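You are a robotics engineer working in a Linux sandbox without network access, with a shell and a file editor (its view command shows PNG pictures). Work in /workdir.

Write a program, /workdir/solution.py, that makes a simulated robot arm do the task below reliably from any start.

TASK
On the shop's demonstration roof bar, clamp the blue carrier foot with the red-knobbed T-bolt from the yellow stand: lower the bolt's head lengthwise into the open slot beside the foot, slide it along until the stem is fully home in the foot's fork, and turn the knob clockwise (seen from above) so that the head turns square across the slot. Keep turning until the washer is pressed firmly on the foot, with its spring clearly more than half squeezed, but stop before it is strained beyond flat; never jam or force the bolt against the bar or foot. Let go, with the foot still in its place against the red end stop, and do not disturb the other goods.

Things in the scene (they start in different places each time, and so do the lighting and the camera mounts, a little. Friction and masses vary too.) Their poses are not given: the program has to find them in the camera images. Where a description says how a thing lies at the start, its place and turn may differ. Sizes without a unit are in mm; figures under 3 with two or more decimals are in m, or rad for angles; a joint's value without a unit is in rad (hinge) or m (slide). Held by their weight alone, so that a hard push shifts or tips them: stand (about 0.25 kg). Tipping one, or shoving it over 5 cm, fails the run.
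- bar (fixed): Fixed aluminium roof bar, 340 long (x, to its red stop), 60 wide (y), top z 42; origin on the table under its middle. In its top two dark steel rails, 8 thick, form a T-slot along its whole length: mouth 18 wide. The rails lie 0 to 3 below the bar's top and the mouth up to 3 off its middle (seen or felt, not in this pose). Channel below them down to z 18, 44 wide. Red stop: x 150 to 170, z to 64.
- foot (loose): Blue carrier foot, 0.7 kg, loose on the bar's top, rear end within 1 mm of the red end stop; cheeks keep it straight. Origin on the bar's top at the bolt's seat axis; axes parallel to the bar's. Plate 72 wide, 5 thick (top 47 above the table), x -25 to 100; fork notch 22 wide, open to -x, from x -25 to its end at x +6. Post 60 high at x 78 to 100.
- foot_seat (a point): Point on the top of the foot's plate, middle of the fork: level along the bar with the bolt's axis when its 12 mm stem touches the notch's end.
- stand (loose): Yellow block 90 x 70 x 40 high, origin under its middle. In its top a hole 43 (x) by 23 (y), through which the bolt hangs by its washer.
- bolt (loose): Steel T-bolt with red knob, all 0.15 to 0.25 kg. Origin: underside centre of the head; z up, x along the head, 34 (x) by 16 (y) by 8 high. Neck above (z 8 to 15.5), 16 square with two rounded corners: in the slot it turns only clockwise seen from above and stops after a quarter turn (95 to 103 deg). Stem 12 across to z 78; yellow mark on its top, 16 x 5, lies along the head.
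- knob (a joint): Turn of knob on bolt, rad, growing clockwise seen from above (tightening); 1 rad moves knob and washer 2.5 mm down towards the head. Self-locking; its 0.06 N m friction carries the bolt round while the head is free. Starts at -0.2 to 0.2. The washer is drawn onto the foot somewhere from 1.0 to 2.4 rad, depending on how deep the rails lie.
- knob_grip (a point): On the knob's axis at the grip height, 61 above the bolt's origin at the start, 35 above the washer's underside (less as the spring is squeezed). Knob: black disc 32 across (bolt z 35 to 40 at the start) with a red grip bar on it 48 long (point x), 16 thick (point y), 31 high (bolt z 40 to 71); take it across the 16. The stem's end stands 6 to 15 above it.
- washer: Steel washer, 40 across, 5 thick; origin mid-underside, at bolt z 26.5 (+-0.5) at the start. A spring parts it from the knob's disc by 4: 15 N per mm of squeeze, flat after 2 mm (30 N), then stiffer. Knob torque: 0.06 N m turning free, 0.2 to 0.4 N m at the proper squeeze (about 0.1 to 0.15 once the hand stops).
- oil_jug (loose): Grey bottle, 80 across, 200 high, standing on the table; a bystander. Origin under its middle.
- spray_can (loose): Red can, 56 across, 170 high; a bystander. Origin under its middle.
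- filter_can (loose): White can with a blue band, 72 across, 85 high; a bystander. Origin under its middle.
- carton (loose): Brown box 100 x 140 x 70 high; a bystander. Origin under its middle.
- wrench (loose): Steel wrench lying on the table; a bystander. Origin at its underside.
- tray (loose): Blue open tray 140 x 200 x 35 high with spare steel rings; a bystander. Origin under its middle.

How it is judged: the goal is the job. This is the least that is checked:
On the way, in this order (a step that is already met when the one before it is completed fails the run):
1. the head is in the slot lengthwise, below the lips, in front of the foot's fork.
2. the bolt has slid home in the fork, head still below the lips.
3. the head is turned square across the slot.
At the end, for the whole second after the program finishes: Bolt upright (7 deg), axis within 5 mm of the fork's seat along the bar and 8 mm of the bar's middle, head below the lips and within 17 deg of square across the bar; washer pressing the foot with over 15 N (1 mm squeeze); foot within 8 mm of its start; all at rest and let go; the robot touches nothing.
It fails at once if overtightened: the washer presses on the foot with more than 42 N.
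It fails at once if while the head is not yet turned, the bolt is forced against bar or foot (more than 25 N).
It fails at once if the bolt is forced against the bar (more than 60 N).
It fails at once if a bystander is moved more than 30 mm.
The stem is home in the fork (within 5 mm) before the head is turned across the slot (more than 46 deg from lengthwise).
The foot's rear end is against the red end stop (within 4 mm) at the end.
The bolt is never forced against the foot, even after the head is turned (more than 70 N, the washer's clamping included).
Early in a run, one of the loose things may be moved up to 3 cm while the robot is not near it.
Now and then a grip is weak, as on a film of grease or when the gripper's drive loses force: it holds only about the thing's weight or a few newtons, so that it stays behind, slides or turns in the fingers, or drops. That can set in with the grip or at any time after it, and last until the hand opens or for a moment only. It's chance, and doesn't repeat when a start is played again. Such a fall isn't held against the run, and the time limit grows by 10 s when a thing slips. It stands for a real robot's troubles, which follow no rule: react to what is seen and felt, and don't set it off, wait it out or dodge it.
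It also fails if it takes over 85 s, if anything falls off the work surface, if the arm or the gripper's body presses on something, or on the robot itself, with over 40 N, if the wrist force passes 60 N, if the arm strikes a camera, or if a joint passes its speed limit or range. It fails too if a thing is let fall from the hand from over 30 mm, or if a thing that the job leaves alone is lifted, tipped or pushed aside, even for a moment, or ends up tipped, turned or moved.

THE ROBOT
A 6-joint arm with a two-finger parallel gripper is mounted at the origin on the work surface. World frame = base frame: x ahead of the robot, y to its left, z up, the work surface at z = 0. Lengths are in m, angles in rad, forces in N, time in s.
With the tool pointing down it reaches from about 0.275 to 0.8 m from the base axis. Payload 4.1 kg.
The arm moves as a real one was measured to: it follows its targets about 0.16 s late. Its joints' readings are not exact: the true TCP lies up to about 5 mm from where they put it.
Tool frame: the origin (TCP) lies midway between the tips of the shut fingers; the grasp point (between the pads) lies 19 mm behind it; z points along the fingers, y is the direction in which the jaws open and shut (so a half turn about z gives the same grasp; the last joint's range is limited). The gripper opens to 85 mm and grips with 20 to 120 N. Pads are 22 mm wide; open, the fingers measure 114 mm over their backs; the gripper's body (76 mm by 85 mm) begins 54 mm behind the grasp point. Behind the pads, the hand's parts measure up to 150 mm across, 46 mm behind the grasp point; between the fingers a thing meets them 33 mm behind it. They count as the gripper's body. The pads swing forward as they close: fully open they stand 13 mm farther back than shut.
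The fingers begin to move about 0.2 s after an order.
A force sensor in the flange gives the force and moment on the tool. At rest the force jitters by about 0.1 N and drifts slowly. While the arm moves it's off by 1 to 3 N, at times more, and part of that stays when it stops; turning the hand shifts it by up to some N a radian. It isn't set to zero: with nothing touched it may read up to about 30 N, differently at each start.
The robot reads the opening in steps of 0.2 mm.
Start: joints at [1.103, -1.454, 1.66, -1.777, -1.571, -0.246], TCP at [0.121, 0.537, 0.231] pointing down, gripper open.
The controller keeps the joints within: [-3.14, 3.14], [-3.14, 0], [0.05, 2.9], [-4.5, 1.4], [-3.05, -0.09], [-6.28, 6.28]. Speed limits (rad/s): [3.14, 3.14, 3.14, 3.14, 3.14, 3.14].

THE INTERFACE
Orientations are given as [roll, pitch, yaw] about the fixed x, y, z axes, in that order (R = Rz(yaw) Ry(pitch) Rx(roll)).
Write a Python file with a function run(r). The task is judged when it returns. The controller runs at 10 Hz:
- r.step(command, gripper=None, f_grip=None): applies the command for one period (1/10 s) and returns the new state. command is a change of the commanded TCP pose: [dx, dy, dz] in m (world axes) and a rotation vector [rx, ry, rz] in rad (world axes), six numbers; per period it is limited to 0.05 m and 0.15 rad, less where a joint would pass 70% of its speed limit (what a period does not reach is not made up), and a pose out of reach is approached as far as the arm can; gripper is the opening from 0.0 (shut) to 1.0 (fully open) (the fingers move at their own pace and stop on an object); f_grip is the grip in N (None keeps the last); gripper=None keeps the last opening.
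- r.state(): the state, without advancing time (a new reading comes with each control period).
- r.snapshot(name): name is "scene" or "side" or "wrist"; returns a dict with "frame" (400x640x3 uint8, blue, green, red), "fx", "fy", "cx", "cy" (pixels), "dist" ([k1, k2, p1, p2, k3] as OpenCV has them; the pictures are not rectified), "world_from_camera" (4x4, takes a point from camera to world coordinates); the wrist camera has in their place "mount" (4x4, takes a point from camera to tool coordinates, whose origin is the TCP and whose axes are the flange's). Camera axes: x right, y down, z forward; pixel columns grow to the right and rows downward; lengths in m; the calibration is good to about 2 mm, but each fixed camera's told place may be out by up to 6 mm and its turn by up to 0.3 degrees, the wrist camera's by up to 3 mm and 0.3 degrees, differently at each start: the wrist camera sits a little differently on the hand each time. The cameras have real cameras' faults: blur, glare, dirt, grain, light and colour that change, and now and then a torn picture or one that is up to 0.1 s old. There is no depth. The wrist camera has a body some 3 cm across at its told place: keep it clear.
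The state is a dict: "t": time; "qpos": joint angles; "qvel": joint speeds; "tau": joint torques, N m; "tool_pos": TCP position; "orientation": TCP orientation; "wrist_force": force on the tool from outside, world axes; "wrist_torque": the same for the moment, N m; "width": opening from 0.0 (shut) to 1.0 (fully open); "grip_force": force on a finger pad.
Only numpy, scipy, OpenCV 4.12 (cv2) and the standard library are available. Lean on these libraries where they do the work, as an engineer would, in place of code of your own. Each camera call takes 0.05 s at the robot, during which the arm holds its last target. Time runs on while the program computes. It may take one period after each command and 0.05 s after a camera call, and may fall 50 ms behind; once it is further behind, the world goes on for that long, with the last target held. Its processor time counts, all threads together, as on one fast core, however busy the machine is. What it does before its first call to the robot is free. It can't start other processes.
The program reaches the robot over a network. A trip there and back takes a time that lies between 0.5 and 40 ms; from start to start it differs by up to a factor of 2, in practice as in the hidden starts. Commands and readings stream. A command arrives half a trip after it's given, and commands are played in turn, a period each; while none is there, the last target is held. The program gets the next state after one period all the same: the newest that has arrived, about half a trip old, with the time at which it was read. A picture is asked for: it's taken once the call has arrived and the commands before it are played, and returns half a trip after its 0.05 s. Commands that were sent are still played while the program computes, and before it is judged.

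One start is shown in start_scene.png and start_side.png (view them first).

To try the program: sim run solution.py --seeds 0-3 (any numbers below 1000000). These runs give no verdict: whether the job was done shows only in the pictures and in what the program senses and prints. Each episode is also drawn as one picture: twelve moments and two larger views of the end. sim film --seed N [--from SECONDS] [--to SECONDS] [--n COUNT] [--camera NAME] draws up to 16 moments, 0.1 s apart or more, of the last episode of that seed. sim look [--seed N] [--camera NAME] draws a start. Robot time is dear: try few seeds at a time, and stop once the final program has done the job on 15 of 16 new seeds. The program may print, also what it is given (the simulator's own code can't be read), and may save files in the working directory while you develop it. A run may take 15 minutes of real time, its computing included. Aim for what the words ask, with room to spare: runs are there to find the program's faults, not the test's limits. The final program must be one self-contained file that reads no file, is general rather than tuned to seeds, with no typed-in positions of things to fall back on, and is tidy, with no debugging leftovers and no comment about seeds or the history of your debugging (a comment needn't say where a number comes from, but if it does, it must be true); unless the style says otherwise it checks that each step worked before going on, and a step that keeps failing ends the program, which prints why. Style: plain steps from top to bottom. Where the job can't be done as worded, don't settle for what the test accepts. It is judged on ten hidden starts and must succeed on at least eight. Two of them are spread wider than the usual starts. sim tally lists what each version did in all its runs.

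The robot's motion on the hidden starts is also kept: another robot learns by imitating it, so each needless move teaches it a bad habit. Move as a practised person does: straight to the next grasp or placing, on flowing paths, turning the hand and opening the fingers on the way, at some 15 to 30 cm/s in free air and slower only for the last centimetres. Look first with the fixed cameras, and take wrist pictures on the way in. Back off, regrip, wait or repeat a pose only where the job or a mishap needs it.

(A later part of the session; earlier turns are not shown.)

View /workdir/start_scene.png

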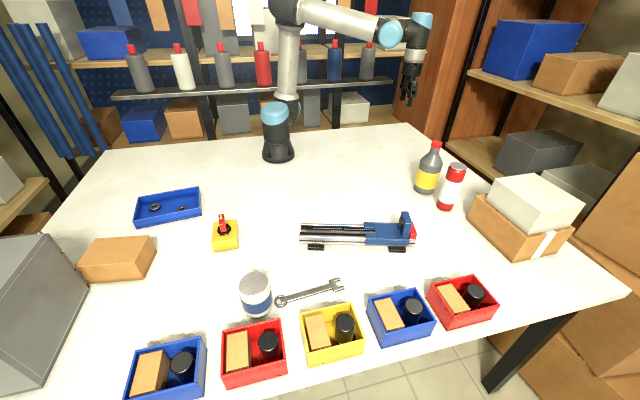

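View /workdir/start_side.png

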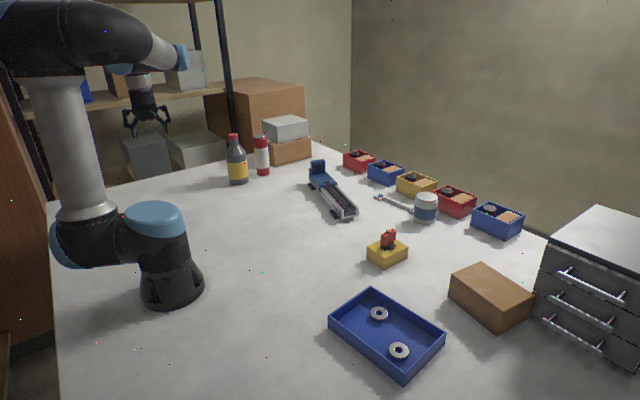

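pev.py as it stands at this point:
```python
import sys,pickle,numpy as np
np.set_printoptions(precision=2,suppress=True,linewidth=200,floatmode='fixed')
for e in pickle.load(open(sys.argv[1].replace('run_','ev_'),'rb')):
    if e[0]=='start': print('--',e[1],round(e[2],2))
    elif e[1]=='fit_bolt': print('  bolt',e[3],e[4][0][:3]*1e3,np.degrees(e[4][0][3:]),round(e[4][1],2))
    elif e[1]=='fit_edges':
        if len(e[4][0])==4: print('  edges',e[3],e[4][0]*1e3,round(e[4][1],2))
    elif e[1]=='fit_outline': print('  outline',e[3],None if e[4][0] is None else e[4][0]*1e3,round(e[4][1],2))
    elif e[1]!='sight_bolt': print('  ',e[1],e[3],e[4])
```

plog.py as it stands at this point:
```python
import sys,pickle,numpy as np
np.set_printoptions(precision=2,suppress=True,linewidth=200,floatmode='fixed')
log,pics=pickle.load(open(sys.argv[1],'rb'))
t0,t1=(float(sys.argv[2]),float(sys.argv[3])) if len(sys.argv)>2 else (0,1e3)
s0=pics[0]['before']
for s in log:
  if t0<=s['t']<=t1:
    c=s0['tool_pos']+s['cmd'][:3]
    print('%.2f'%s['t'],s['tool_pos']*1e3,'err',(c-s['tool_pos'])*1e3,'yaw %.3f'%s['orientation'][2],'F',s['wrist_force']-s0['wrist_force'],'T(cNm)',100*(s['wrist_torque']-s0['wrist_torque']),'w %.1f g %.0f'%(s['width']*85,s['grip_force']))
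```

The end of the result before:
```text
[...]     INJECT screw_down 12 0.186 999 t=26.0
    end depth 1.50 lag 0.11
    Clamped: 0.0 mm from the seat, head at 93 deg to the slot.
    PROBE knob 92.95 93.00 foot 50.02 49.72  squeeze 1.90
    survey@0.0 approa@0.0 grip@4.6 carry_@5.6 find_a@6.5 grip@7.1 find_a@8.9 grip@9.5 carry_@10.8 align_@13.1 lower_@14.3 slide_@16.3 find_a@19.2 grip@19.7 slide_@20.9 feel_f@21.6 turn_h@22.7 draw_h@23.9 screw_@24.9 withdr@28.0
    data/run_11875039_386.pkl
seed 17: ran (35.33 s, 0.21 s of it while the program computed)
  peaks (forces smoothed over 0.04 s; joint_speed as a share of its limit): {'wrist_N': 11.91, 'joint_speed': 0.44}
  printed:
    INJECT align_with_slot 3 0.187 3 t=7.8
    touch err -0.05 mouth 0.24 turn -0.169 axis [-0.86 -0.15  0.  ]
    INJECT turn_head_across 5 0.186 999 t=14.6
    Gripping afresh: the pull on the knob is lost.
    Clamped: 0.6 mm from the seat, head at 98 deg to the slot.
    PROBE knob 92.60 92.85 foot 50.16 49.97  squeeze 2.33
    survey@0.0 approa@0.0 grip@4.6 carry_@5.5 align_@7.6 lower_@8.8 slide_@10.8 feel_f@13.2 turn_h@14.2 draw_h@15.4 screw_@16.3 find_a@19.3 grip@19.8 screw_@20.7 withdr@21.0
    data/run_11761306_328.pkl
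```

```bash
cd /workdir; python3 pev.py data/run_11875039_386.pkl | sed -n 12,42p; python3 plog.py data/run_11875039_386.pkl 5.5 9.6 | cut -c1-140;  python3 plog.py data/run_11761306_328.pkl 14.4 21.3| cut -c1-140; python3 - <<'E'
import pickle,cv2,numpy as np
log,pics=pickle.load(open('/workdir/data/run_11875039_386.pkl','rb'))
cv2.imwrite('/workdir/m.png',np.vstack([np.hstack([p['frame'] for p in pics[i:i+3]]) for i in(5,8)]))
E
```

View /workdir/m.png

```text
-- grip 4.62
  bolt 5 [ -0.39  -0.06 -44.56] [ 0.06 -0.00  0.20  9.65] 1.0
-- carry_to_slot 5.62
-- find_again 6.47
  outline 6 [ 587.51 -309.97   15.19] 0.75
   knob_turn 6 0.15039568646939783
  bolt 6 [ 586.87 -310.97   13.84] [ 0.00  0.73 -2.23 19.35] 0.68
  outline 6 [ 600.57 -297.93  132.02] 0.61
   knob_turn 6 0.022719768531917817
  bolt 6 [ 592.45 -296.71   46.76] [-1.48  5.20  5.37  0.49] 0.71
-- grip 7.08
-- find_again 8.88
  outline 7 [ 588.99 -308.74   18.87] 0.81
   knob_turn 7 0.031190948966173915
  bolt 7 [ 588.09 -309.42   14.66] [-0.34 -0.22 -1.39  8.05] 0.94
  outline 7 [ 597.59 -304.50  117.44] 0.64
   knob_turn 7 0.5156943217628316
  bolt 7 [ 593.92 -306.93   33.51] [-0.85  0.08  2.79 17.14] 0.76
-- grip 9.48
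  bolt 8 [ -0.51  -0.01 -44.70] [ 0.10 -0.02  0.22  9.62] 1.0
-- carry_to_slot 10.82
  bolt 11 [ -0.27   0.11 -45.05] [ 0.25 -0.39  0.10 10.28] 1.0
-- align_with_slot 13.12
  outline 12 [ 639.15  206.92 1509.89] 0.76
  edges 12 [ 639.25  208.18 1485.59    2.86] 1.0
  edges 13 [ 639.41  208.18 1482.83    2.95] 1.0
  bolt 13 [ -0.01   0.18 -44.90] [ 0.26 -0.40  0.14  9.60] 0.93
  edges 14 [ 639.35  208.00 1480.66    2.94] 1.0
  edges 15 [ 639.27  207.94 1478.66    2.87] 1.0
  bolt 15 [  0.07   0.18 -44.79] [ 0.26 -0.40  0.14  9.69] 0.93
-- lower_into_slot 14.28
5.52 [ 588.15 -310.26   59.04] err [ 0.00 -0.03 -0.04] yaw -0.040 F [-5.93  5.77  3.57] T(cNm) [ 55.25  63.10 -16.29] w 15.0 g 61
5.62 [ 588.17 -310.25   59.14] err [-0.02 -0.05 -0.14] yaw -0.040 F [-6.45  5.10  3.46] T(cNm) [ 45.02  76.91 -18.37] w 15.0 g 60
5.78 [ 588.06 -310.19   59.85] err [ 0.09 -0.11  9.65] yaw -0.040 F [-6.39  3.71 -1.45] T(cNm) [ 16.49  48.59 -19.04] w 15.0 g 60
5.88 [ 587.88 -310.08   66.26] err [ 0.28 -0.21 24.24] yaw -0.040 F [-5.66  5.16 -4.00] T(cNm) [ 24.15  42.47 -19.63] w 15.0 g 60
5.97 [ 588.11 -310.29   81.85] err [ 0.05 -0.01 35.67] yaw -0.040 F [-6.98  5.13 -2.03] T(cNm) [  3.60  49.55 -17.68] w 17.0 g 0
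6.08 [ 588.48 -310.01  103.97] err [ 0.39  6.26 33.57] yaw -0.038 F [-6.44  3.68 -0.07] T(cNm) [ 11.11  46.28 -16.31] w 17.0 g 0
6.17 [ 589.08 -305.88  125.28] err [ 1.21 15.07 25.10] yaw -0.024 F [-7.40  3.08  0.36] T(cNm) [  6.52  49.95 -18.78] w 17.0 g 0
6.28 [ 590.15 -296.03  141.30] err [ 2.23 24.37 14.49] yaw 0.008 F [-6.46  3.70  1.74] T(cNm) [  6.24  47.83 -18.80] w 17.0 g 0
6.38 [ 591.84 -280.23  150.61] err [ 3.10 31.96  5.21] yaw 0.059 F [-4.90  1.31  1.28] T(cNm) [  4.56  48.72 -15.78] w 17.0 g 0
6.47 [ 594.15 -259.78  154.34] err [ 3.35 34.90  1.50] yaw 0.124 F [-5.08  1.12  1.36] T(cNm) [ 10.17  45.52 -15.55] w 3.8 g 0
6.58 [ 596.34 -239.14  155.41] err [ 1.16 14.25 -0.31] yaw 0.190 F [-6.97  4.71  0.56] T(cNm) [ 37.13  41.73 -16.48] w 0.0 g 0
6.67 [ 597.27 -229.25  155.46] err [ 0.23  4.36 -0.37] yaw 0.222 F [-6.07  3.40 -0.53] T(cNm) [ 18.69  38.94 -12.40] w 0.0 g 0
6.78 [ 597.45 -226.12  155.23] err [ 0.05  1.24 -0.14] yaw 0.232 F [-5.31  1.42 -0.38] T(cNm) [  9.23  40.58 -11.74] w 13.2 g 0
6.88 [ 597.49 -225.24  155.14] err [ 0.01  0.36 -0.05] yaw 0.236 F [-6.00  1.99 -0.01] T(cNm) [  5.04  43.28 -13.92] w 28.2 g 0
6.97 [ 597.49 -224.99  155.10] err [ 0.00  0.11 -0.01] yaw 0.237 F [-5.60  1.66  0.51] T(cNm) [  5.57  41.72 -13.10] w 41.9 g 0
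7.08 [ 597.49 -224.92  155.10] err [ 0.00  0.04 -0.01] yaw 0.237 F [-5.57  1.78  0.33] T(cNm) [  2.85  42.43 -12.70] w 42.5 g 0
7.28 [ 597.44 -225.72  155.11] err [-0.63 -8.90 -0.01] yaw 0.235 F [-6.07  2.43 -0.16] T(cNm) [ 17.41  41.62 -13.32] w 42.5 g 0
7.38 [ 597.11 -231.36  155.15] err [ -1.14 -15.30  -0.05] yaw 0.224 F [-5.11  3.18 -0.12] T(cNm) [ 19.83  40.99 -16.23] w 42.5 g 0
7.48 [ 596.46 -241.08  155.14] err [ -1.34 -17.63  -0.05] yaw 0.205 F [-6.48  2.58  0.50] T(cNm) [ 16.97  43.43 -15.72] w 42.5 g 0
7.58 [ 595.68 -252.43  155.13] err [ -1.41 -18.33  -0.04] yaw 0.182 F [-6.89  2.45  0.30] T(cNm) [  8.45  44.60 -15.19] w 42.5 g 0
7.68 [ 594.85 -264.28  155.12] err [ -1.42 -18.53  -0.03] yaw 0.158 F [-5.34  3.76 -0.61] T(cNm) [ 13.40  43.83 -15.84] w 42.5 g 0
7.78 [ 594.01 -276.14  155.11] err [ -1.33 -17.24  -0.02] yaw 0.135 F [-5.71  3.00 -0.88] T(cNm) [ 11.20  41.05 -15.08] w 42.5 g 0
7.88 [ 593.32 -286.91  154.50] err [ -0.94 -10.86  -7.52] yaw 0.113 F [-4.84  2.25  1.04] T(cNm) [  5.58  42.59 -12.88] w 42.5 g 0
7.98 [ 592.83 -293.86  149.52] err [ -0.43  -3.66 -15.54] yaw 0.100 F [-6.12  1.80  1.00] T(cNm) [  1.71  46.49 -14.99] w 42.5 g 0
8.08 [ 592.61 -296.53  139.68] err [ -0.20  -0.74 -18.69] yaw 0.094 F [-6.23  3.83 -0.54] T(cNm) [ 10.65  46.16 -15.92] w 42.5 g 0
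8.18 [ 592.56 -297.16  127.63] err [ -0.13   0.14 -19.64] yaw 0.093 F [-5.64  2.50  1.58] T(cNm) [ 11.47  46.48 -16.97] w 42.5 g 0
8.28 [ 592.54 -297.15  114.99] err [ -0.10   0.36 -18.75] yaw 0.093 F [-6.65  3.45  1.28] T(cNm) [ 15.66  46.20 -18.58] w 42.5 g 0
8.38 [ 592.47 -296.88  103.36] err [ -0.02   0.16 -11.10] yaw 0.093 F [-5.46  2.39  0.30] T(cNm) [ 14.45  45.76 -16.61] w 42.5 g 0
8.48 [ 592.36 -296.72   96.15] err [ 0.09  0.01 -3.89] yaw 0.094 F [-6.77  3.77 -1.04] T(cNm) [ 15.12  47.14 -18.29] w 42.5 g 0
8.58 [ 592.38 -296.69   93.38] err [ 0.07 -0.03 -1.12] yaw 0.094 F [-6.55  3.81 -0.47] T(cNm) [ 14.44  45.54 -17.39] w 42.5 g 0
8.68 [ 592.45 -296.82   92.67] err [-0.00  0.11 -0.41] yaw 0.094 F [-6.71  2.37  1.19] T(cNm) [-18.98  46.47 -16.92] w 29.3 g 1
8.78 [ 592.56 -297.04   92.64] err [-0.11  0.33 -0.38] yaw 0.094 F [-5.77  1.20  3.04] T(cNm) [-40.22  38.58 -17.01] w 14.3 g 1
8.88 [ 592.65 -297.19   92.82] err [-0.20  0.48 -0.56] yaw 0.094 F [-5.41  1.38  4.44] T(cNm) [-58.72  36.77 -15.16] w 6.7 g 59
8.98 [ 592.65 -297.21   92.83] err [-0.20  0.50 -0.57] yaw 0.094 F [-5.46  0.99  4.16] T(cNm) [-58.30  35.38 -15.27] w 6.5 g 59
9.08 [ 592.66 -297.21   92.83] err [-0.21  0.50 -0.57] yaw 0.094 F [-5.62  1.29  4.39] T(cNm) [-60.64  35.16 -16.19] w 6.5 g 59
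9.18 [ 592.49 -296.88   92.47] err [-0.04  0.17 -0.21] yaw 0.094 F [-6.44  3.43  0.15] T(cNm) [  0.44  45.17 -17.00] w 19.7 g 0
9.28 [ 592.43 -296.76   92.26] err [0.02 0.05 0.01] yaw 0.094 F [-5.90  3.25  0.76] T(cNm) [  4.40  46.29 -17.35] w 34.7 g 0
9.38 [ 592.44 -296.72   92.26] err [0.01 0.01 0.00] yaw 0.094 F [-6.14  3.96  0.85] T(cNm) [ 12.38  47.55 -16.10] w 42.5 g 0
9.48 [ 592.45 -296.71   92.26] err [ 0.00 -0.00  0.00] yaw 0.094 F [-5.88  3.65  0.89] T(cNm) [ 13.26  43.96 -16.95] w 42.5 g 0
14.43 [695.39  21.31  66.84] err [0.21 0.09 0.38] yaw 1.621 F [-2.16 -0.52 -1.58] T(cNm) [-24.47   4.04 -11.10] w 15.0 g 59
14.53 [695.44  21.33  66.95] err [0.28 0.08 0.27] yaw 1.546 F [ 0.05 -1.54 -1.92] T(cNm) [-25.41   5.42  -6.40] w 15.0 g 59
14.62 [695.52  21.34  66.99] err [0.32 0.05 0.23] yaw 1.433 F [ 0.61 -0.27 -1.68] T(cNm) [-21.00  11.65   0.11] w 15.0 g 59
14.72 [695.62  21.33  66.98] err [0.34 0.03 0.23] yaw 1.302 F [-0.88  1.73 -0.79] T(cNm) [-23.62  11.96   9.56] w 15.0 g 59
14.82 [695.74  21.30  67.00] err [0.33 0.01 0.22] yaw 1.165 F [-0.15 -0.77 -0.70] T(cNm) [-17.42  13.18  12.21] w 15.0 g 59
14.93 [695.86  21.26  66.99] err [0.32 0.00 0.23] yaw 1.026 F [ 0.18 -0.91 -1.72] T(cNm) [-14.98  14.14  16.55] w 15.9 g 6
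15.03 [695.96  21.19  66.99] err [ 0.32 -0.00  0.23] yaw 0.886 F [ 0.88 -1.87 -1.54] T(cNm) [-17.63  14.60  20.74] w 15.9 g 6
15.12 [696.05  21.12  66.98] err [ 0.31 -0.02  0.23] yaw 0.746 F [ 2.97 -0.63  0.02] T(cNm) [-21.57  17.45  26.41] w 15.9 g 6
15.22 [696.15  21.05  66.99] err [ 0.29 -0.05  0.23] yaw 0.606 F [ 1.71 -0.74 -1.07] T(cNm) [-14.81  15.66  29.37] w 15.9 g 6
15.32 [696.23  20.97  66.99] err [ 0.26 -0.08  0.23] yaw 0.466 F [ 1.87 -1.96 -2.18] T(cNm) [-5.66 13.31 26.96] w 15.9 g 6
15.43 [696.30  20.88  66.99] err [ 0.23 -0.09  0.23] yaw 0.328 F [ 3.46 -1.48 -1.19] T(cNm) [-3.46 11.56 31.73] w 15.9 g 6
15.57 [696.36  20.78  67.05] err [0.17 0.01 0.87] yaw 0.177 F [ 3.39 -0.90 -1.02] T(cNm) [-2.47  6.85 32.71] w 15.9 g 6
15.68 [696.35  20.76  67.42] err [0.18 0.04 1.20] yaw 0.145 F [ 3.92 -2.25 -1.50] T(cNm) [-2.12  0.57 33.44] w 15.9 g 6
15.78 [696.39  20.75  68.04] err [0.14 0.04 1.28] yaw 0.135 F [ 3.68 -1.84 -0.79] T(cNm) [-3.10 -4.08 33.01] w 15.9 g 6
15.88 [696.40  20.74  68.72] err [0.13 0.05 1.30] yaw 0.131 F [ 3.66 -1.19 -1.18] T(cNm) [-3.76 -4.51 32.09] w 15.9 g 6
15.97 [696.40  20.74  69.40] err [0.13 0.05 1.31] yaw 0.130 F [ 3.16 -2.04 -1.22] T(cNm) [-1.90 -4.66 28.42] w 15.9 g 6
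16.07 [696.36  20.75  70.06] err [0.17 0.04 1.36] yaw 0.130 F [ 3.46 -2.05 -4.79] T(cNm) [ -6.38 -18.77  30.05] w 15.9 g 5
16.18 [696.18  20.77  70.32] err [0.35 0.02 1.80] yaw 0.130 F [ 4.10 -2.50 -6.77] T(cNm) [-11.56 -41.70  30.13] w 15.9 g 5
16.27 [696.13  20.75  70.82] err [0.41 0.02 0.90] yaw 0.127 F [ 3.71 -2.52 -6.72] T(cNm) [-12.59 -24.01  35.96] w 15.9 g 5
16.38 [696.13  20.75  70.93] err [ 0.43 -0.03  0.88] yaw 0.107 F [ 4.84 -1.81 -6.35] T(cNm) [-12.87 -17.67  38.44] w 15.9 g 5
16.48 [696.09  20.73  70.94] err [ 0.48 -0.09  0.97] yaw 0.061 F [ 5.19 -2.37 -7.21] T(cNm) [-3.12 -3.15 39.64] w 15.9 g 5
16.57 [696.10  20.66  70.96] err [ 0.47 -0.11  0.78] yaw -0.011 F [ 3.73 -1.26 -8.13] T(cNm) [-15.91 -42.47  36.93] w 15.9 g 5
16.68 [696.13  20.57  70.86] err [ 0.44 -0.11  0.70] yaw -0.101 F [ 6.03 -2.43 -7.39] T(cNm) [ -5.53 -37.55  42.96] w 15.9 g 6
16.77 [696.10  20.52  70.65] err [ 0.46 -0.14  0.73] yaw -0.197 F [ 5.64 -2.92 -8.64] T(cNm) [  3.52 -49.60  38.48] w 15.9 g 6
16.88 [696.09  20.47  70.45] err [ 0.45 -0.18  0.74] yaw -0.296 F [ 5.09 -2.81 -9.01] T(cNm) [ 11.39 -47.42  35.31] w 15.9 g 6
16.98 [696.06  20.42  70.24] err [ 0.45 -0.21  0.76] yaw -0.396 F [ 5.58 -1.68 -8.12] T(cNm) [ 11.09 -51.84  32.99] w 15.9 g 6
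17.07 [696.03  20.37  70.02] err [ 0.45 -0.25  0.79] yaw -0.496 F [ 4.41 -2.35 -9.82] T(cNm) [ 23.15 -62.38  32.14] w 15.9 g 6
17.18 [695.99  20.32  69.80] err [ 0.46 -0.27  0.80] yaw -0.596 F [ 6.04 -2.62 -9.73] T(cNm) [ 28.64 -65.55  27.23] w 15.9 g 6
17.27 [695.95  20.28  69.56] err [ 0.46 -0.30  0.82] yaw -0.696 F [  6.26  -3.14 -10.85] T(cNm) [ 34.53 -71.91  25.29] w 15.9 g 7
17.38 [695.91  20.23  69.33] err [ 0.47 -0.31  0.82] yaw -0.796 F [  6.88  -3.25 -11.05] T(cNm) [ 36.83 -77.16  20.17] w 15.9 g 7
17.48 [695.87  20.19  69.08] err [ 0.47 -0.33  0.84] yaw -0.895 F [  6.33  -4.16 -10.30] T(cNm) [ 43.29 -79.49  15.48] w 15.9 g 7
17.57 [695.83  20.16  68.84] err [ 0.47 -0.33  0.85] yaw -0.995 F [  4.83  -3.57 -11.20] T(cNm) [ 48.24 -81.32  10.13] w 15.9 g 7
17.68 [695.80  20.13  68.61] err [ 0.47 -0.34  0.85] yaw -1.095 F [  4.62  -3.15 -10.67] T(cNm) [ 46.99 -81.65   4.90] w 15.9 g 7
17.77 [695.75  20.11  68.36] err [ 0.47 -0.34  0.86] yaw -1.195 F [ 6.70 -3.74 -9.59] T(cNm) [ 53.09 -82.27   4.68] w 15.9 g 7
17.88 [695.70  20.09  68.12] err [ 0.47 -0.32  0.89] yaw -1.295 F [ 3.98 -3.88 -9.68] T(cNm) [ 49.64 -90.54  -4.58] w 15.9 g 8
17.98 [695.66  20.07  67.91] err [ 0.46 -0.30  0.89] yaw -1.395 F [  5.38  -3.77 -11.08] T(cNm) [ 48.95 -89.39  -6.45] w 15.9 g 8
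18.07 [695.61  20.05  67.71] err [ 0.47 -0.27  0.86] yaw -1.495 F [  4.65  -5.62 -10.21] T(cNm) [ 46.81 -79.74  -9.80] w 15.9 g 8
18.18 [695.55  20.03  67.49] err [ 0.47 -0.24  0.85] yaw -1.595 F [  4.13  -6.56 -10.05] T(cNm) [ 38.55 -71.99 -11.40] w 15.9 g 9
18.27 [695.50  20.00  67.28] err [ 0.47 -0.20  0.84] yaw -1.695 F [ 3.44 -6.57 -8.83] T(cNm) [ 15.90 -69.77 -12.11] w 15.9 g 10
18.38 [695.43  19.98  67.08] err [ 0.46 -0.17  0.88] yaw -1.795 F [  3.06  -5.69 -11.25] T(cNm) [ 26.20 -70.29 -14.80] w 15.9 g 10
18.48 [695.37  19.98  66.88] err [ 0.46 -0.14  0.87] yaw -1.895 F [  2.10  -6.90 -10.09] T(cNm) [ 24.17 -73.68 -11.29] w 15.9 g 11
18.57 [695.31  19.97  66.69] err [ 0.46 -0.11  0.87] yaw -1.995 F [ 1.66 -6.38 -9.77] T(cNm) [ 15.24 -75.05 -11.64] w 15.9 g 13
18.68 [695.25  20.02  66.47] err [ 0.48 -0.12  0.91] yaw -2.095 F [ 1.42 -7.49 -8.58] T(cNm) [ 17.13 -77.84 -15.15] w 15.9 g 14
18.77 [695.19  20.03  66.28] err [ 0.49 -0.09  0.94] yaw -2.195 F [-0.16 -6.80 -9.40] T(cNm) [  6.15 -67.51 -12.39] w 15.9 g 16
18.88 [695.13  20.10  66.08] err [ 0.50 -0.11  0.96] yaw -2.295 F [  1.37  -6.20 -11.62] T(cNm) [  9.21 -79.89 -13.41] w 15.9 g 17
18.98 [695.08  20.17  65.88] err [ 0.53 -0.13  0.98] yaw -2.393 F [  1.24  -6.40 -11.39] T(cNm) [ 11.10 -89.60  -9.22] w 15.9 g 18
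19.07 [695.06  20.21  65.75] err [ 0.55 -0.14  0.99] yaw -2.481 F [ -0.05  -6.69 -10.50] T(cNm) [ 16.30 -73.59   4.70] w 15.9 g 22
19.18 [695.02  20.18  65.72] err [ 0.60 -0.08  0.96] yaw -2.549 F [-1.57 -6.94 -7.85] T(cNm) [ -6.04 -29.99  19.75] w 15.9 g 29
19.27 [695.01  20.21  65.67] err [ 0.60 -0.11  1.05] yaw -2.599 F [-2.89 -6.39 -7.03] T(cNm) [ -7.80 -26.95  26.00] w 15.9 g 30
19.38 [695.01  20.22  65.62] err [ 0.60 -0.12  0.58] yaw -2.625 F [-2.65 -6.24 -6.98] T(cNm) [ -7.31 -14.12  23.93] w 15.9 g 30
19.48 [695.04  20.22  65.56] err [ 0.57 -0.12  0.63] yaw -2.635 F [-4.72 -6.47 -4.54] T(cNm) [-8.03 32.12 38.64] w 15.9 g 34
19.57 [695.57  20.12  66.11] err [ 0.04 -0.02  0.09] yaw -2.639 F [-1.29 -6.28  0.84] T(cNm) [ -0.51 -27.66 -61.21] w 29.1 g 0
19.68 [695.61  20.11  66.20] err [ 0.00 -0.01 -0.01] yaw -2.640 F [-1.86 -5.90  0.33] T(cNm) [ -1.91 -27.88 -62.03] w 42.1 g 0
19.77 [695.61  20.11  66.20] err [ 0.00 -0.00 -0.00] yaw -2.640 F [-1.56 -5.73 -0.05] T(cNm) [ -3.98 -28.58 -61.55] w 42.5 g 0
20.02 [695.67  20.17  66.19] err [ 0.57  0.74 -0.11] yaw -2.635 F [-2.69 -6.30 -0.10] T(cNm) [ -2.55 -28.50 -60.10] w 42.5 g 0
20.12 [696.01  20.60  66.13] err [ 0.68  0.87 -0.13] yaw -2.607 F [-2.14 -5.81 -0.52] T(cNm) [ -2.83 -28.04 -58.95] w 42.5 g 0
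20.22 [696.41  21.12  66.05] err [ 0.29  0.37 -0.05] yaw -2.575 F [-1.23 -6.06  0.46] T(cNm) [  1.15 -28.87 -59.22] w 42.5 g 0
20.32 [696.60  21.38  66.01] err [ 0.10  0.11 -0.01] yaw -2.559 F [-1.21 -6.26  0.48] T(cNm) [  1.39 -27.24 -61.46] w 42.5 g 0
20.42 [696.67  21.46  66.00] err [0.03 0.03 0.00] yaw -2.553 F [-1.27 -6.26  0.70] T(cNm) [  0.15 -28.17 -59.73] w 42.5 g 0
20.52 [696.69  21.48  65.99] err [0.01 0.01 0.01] yaw -2.551 F [-1.12 -5.99  0.32] T(cNm) [ -0.18 -26.30 -61.68] w 29.3 g 0
20.62 [696.76  21.43  66.05] err [-0.06  0.06 -0.05] yaw -2.551 F [-2.55 -6.66 10.62] T(cNm) [-22.19  24.69 -77.13] w 15.0 g 59
20.72 [696.78  21.39  66.16] err [-0.08  0.10 -0.16] yaw -2.551 F [-1.72 -6.04  1.84] T(cNm) [-18.03 -21.01 -75.98] w 15.0 g 59
20.88 [696.78  21.39  66.16] err [-0.07  0.07 -0.16] yaw -2.556 F [-1.79 -6.32  1.80] T(cNm) [-18.70 -23.06 -54.97] w 15.0 g 59
20.98 [696.78  21.37  66.16] err [-0.07  0.06 -0.16] yaw -2.584 F [-1.62 -6.92  1.76] T(cNm) [-32.78 -22.73  17.65] w 15.0 g 60
21.07 [696.79  21.32  66.13] err [-0.08  0.11 -0.13] yaw -2.615 F [ 0.20 -7.37  1.37] T(cNm) [-45.70 -35.26  23.78] w 15.0 g 60
21.18 [696.80  21.29  66.12] err [-0.09  0.14 -0.12] yaw -2.630 F [ 0.14 -8.62  1.01] T(cNm) [-40.85 -39.36  22.87] w 15.0 g 60
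21.27 [696.70  21.42  65.97] err [0.01 0.01 0.03] yaw -2.637 F [-1.26 -6.08  0.71] T(cNm) [  1.30 -23.19 -64.17] w 28.2 g 0
```

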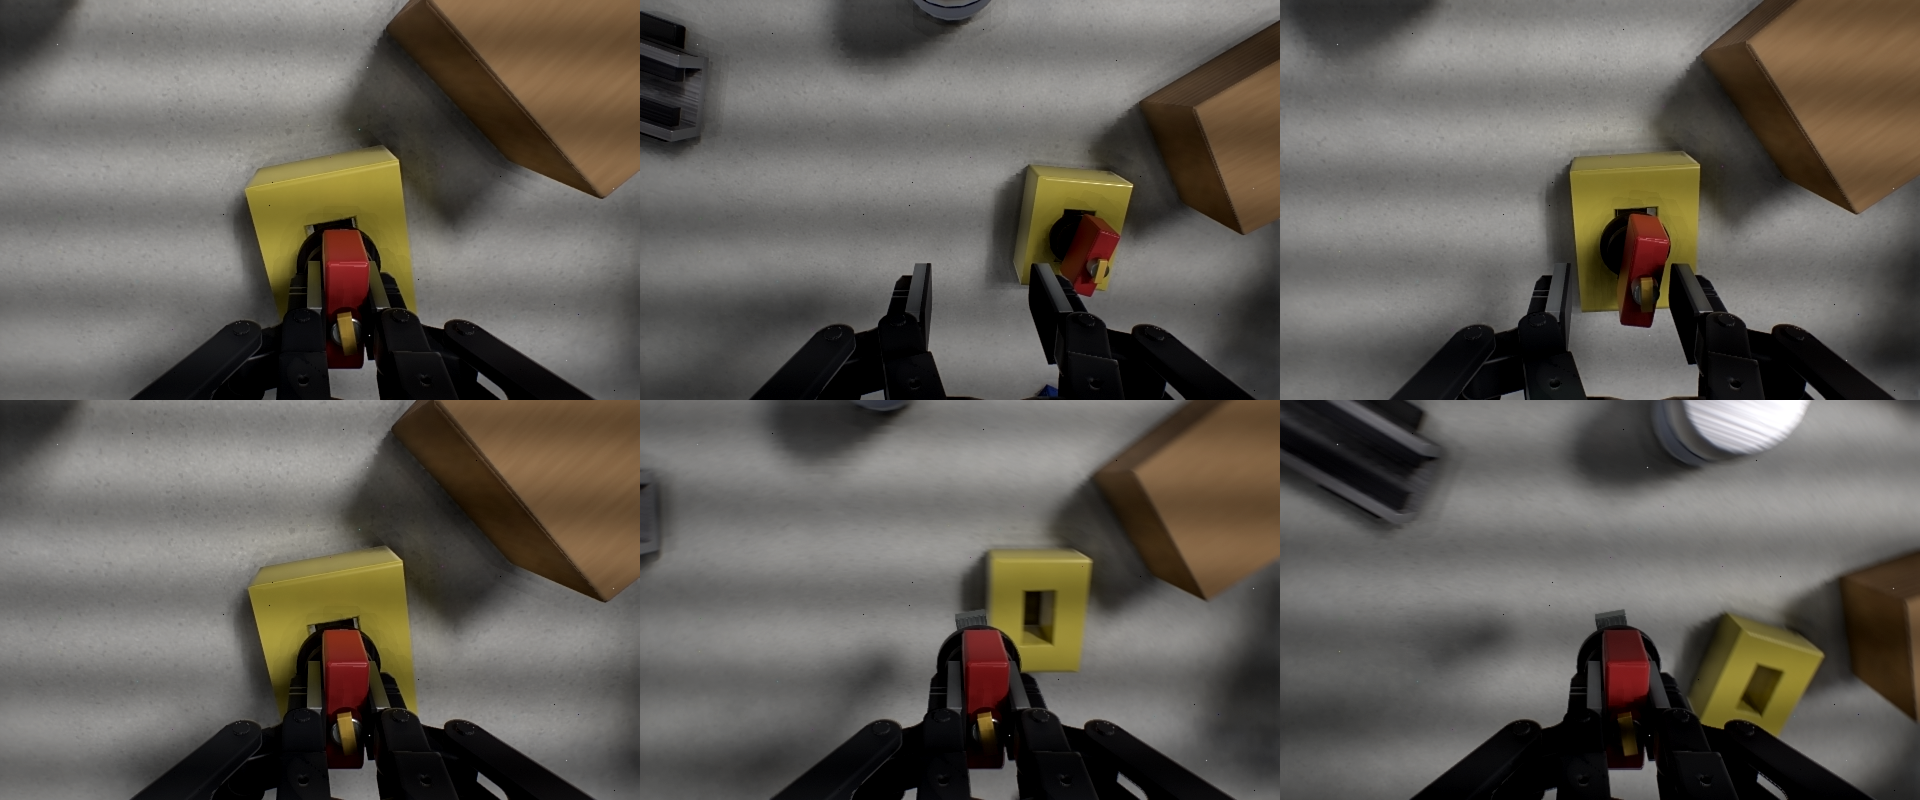

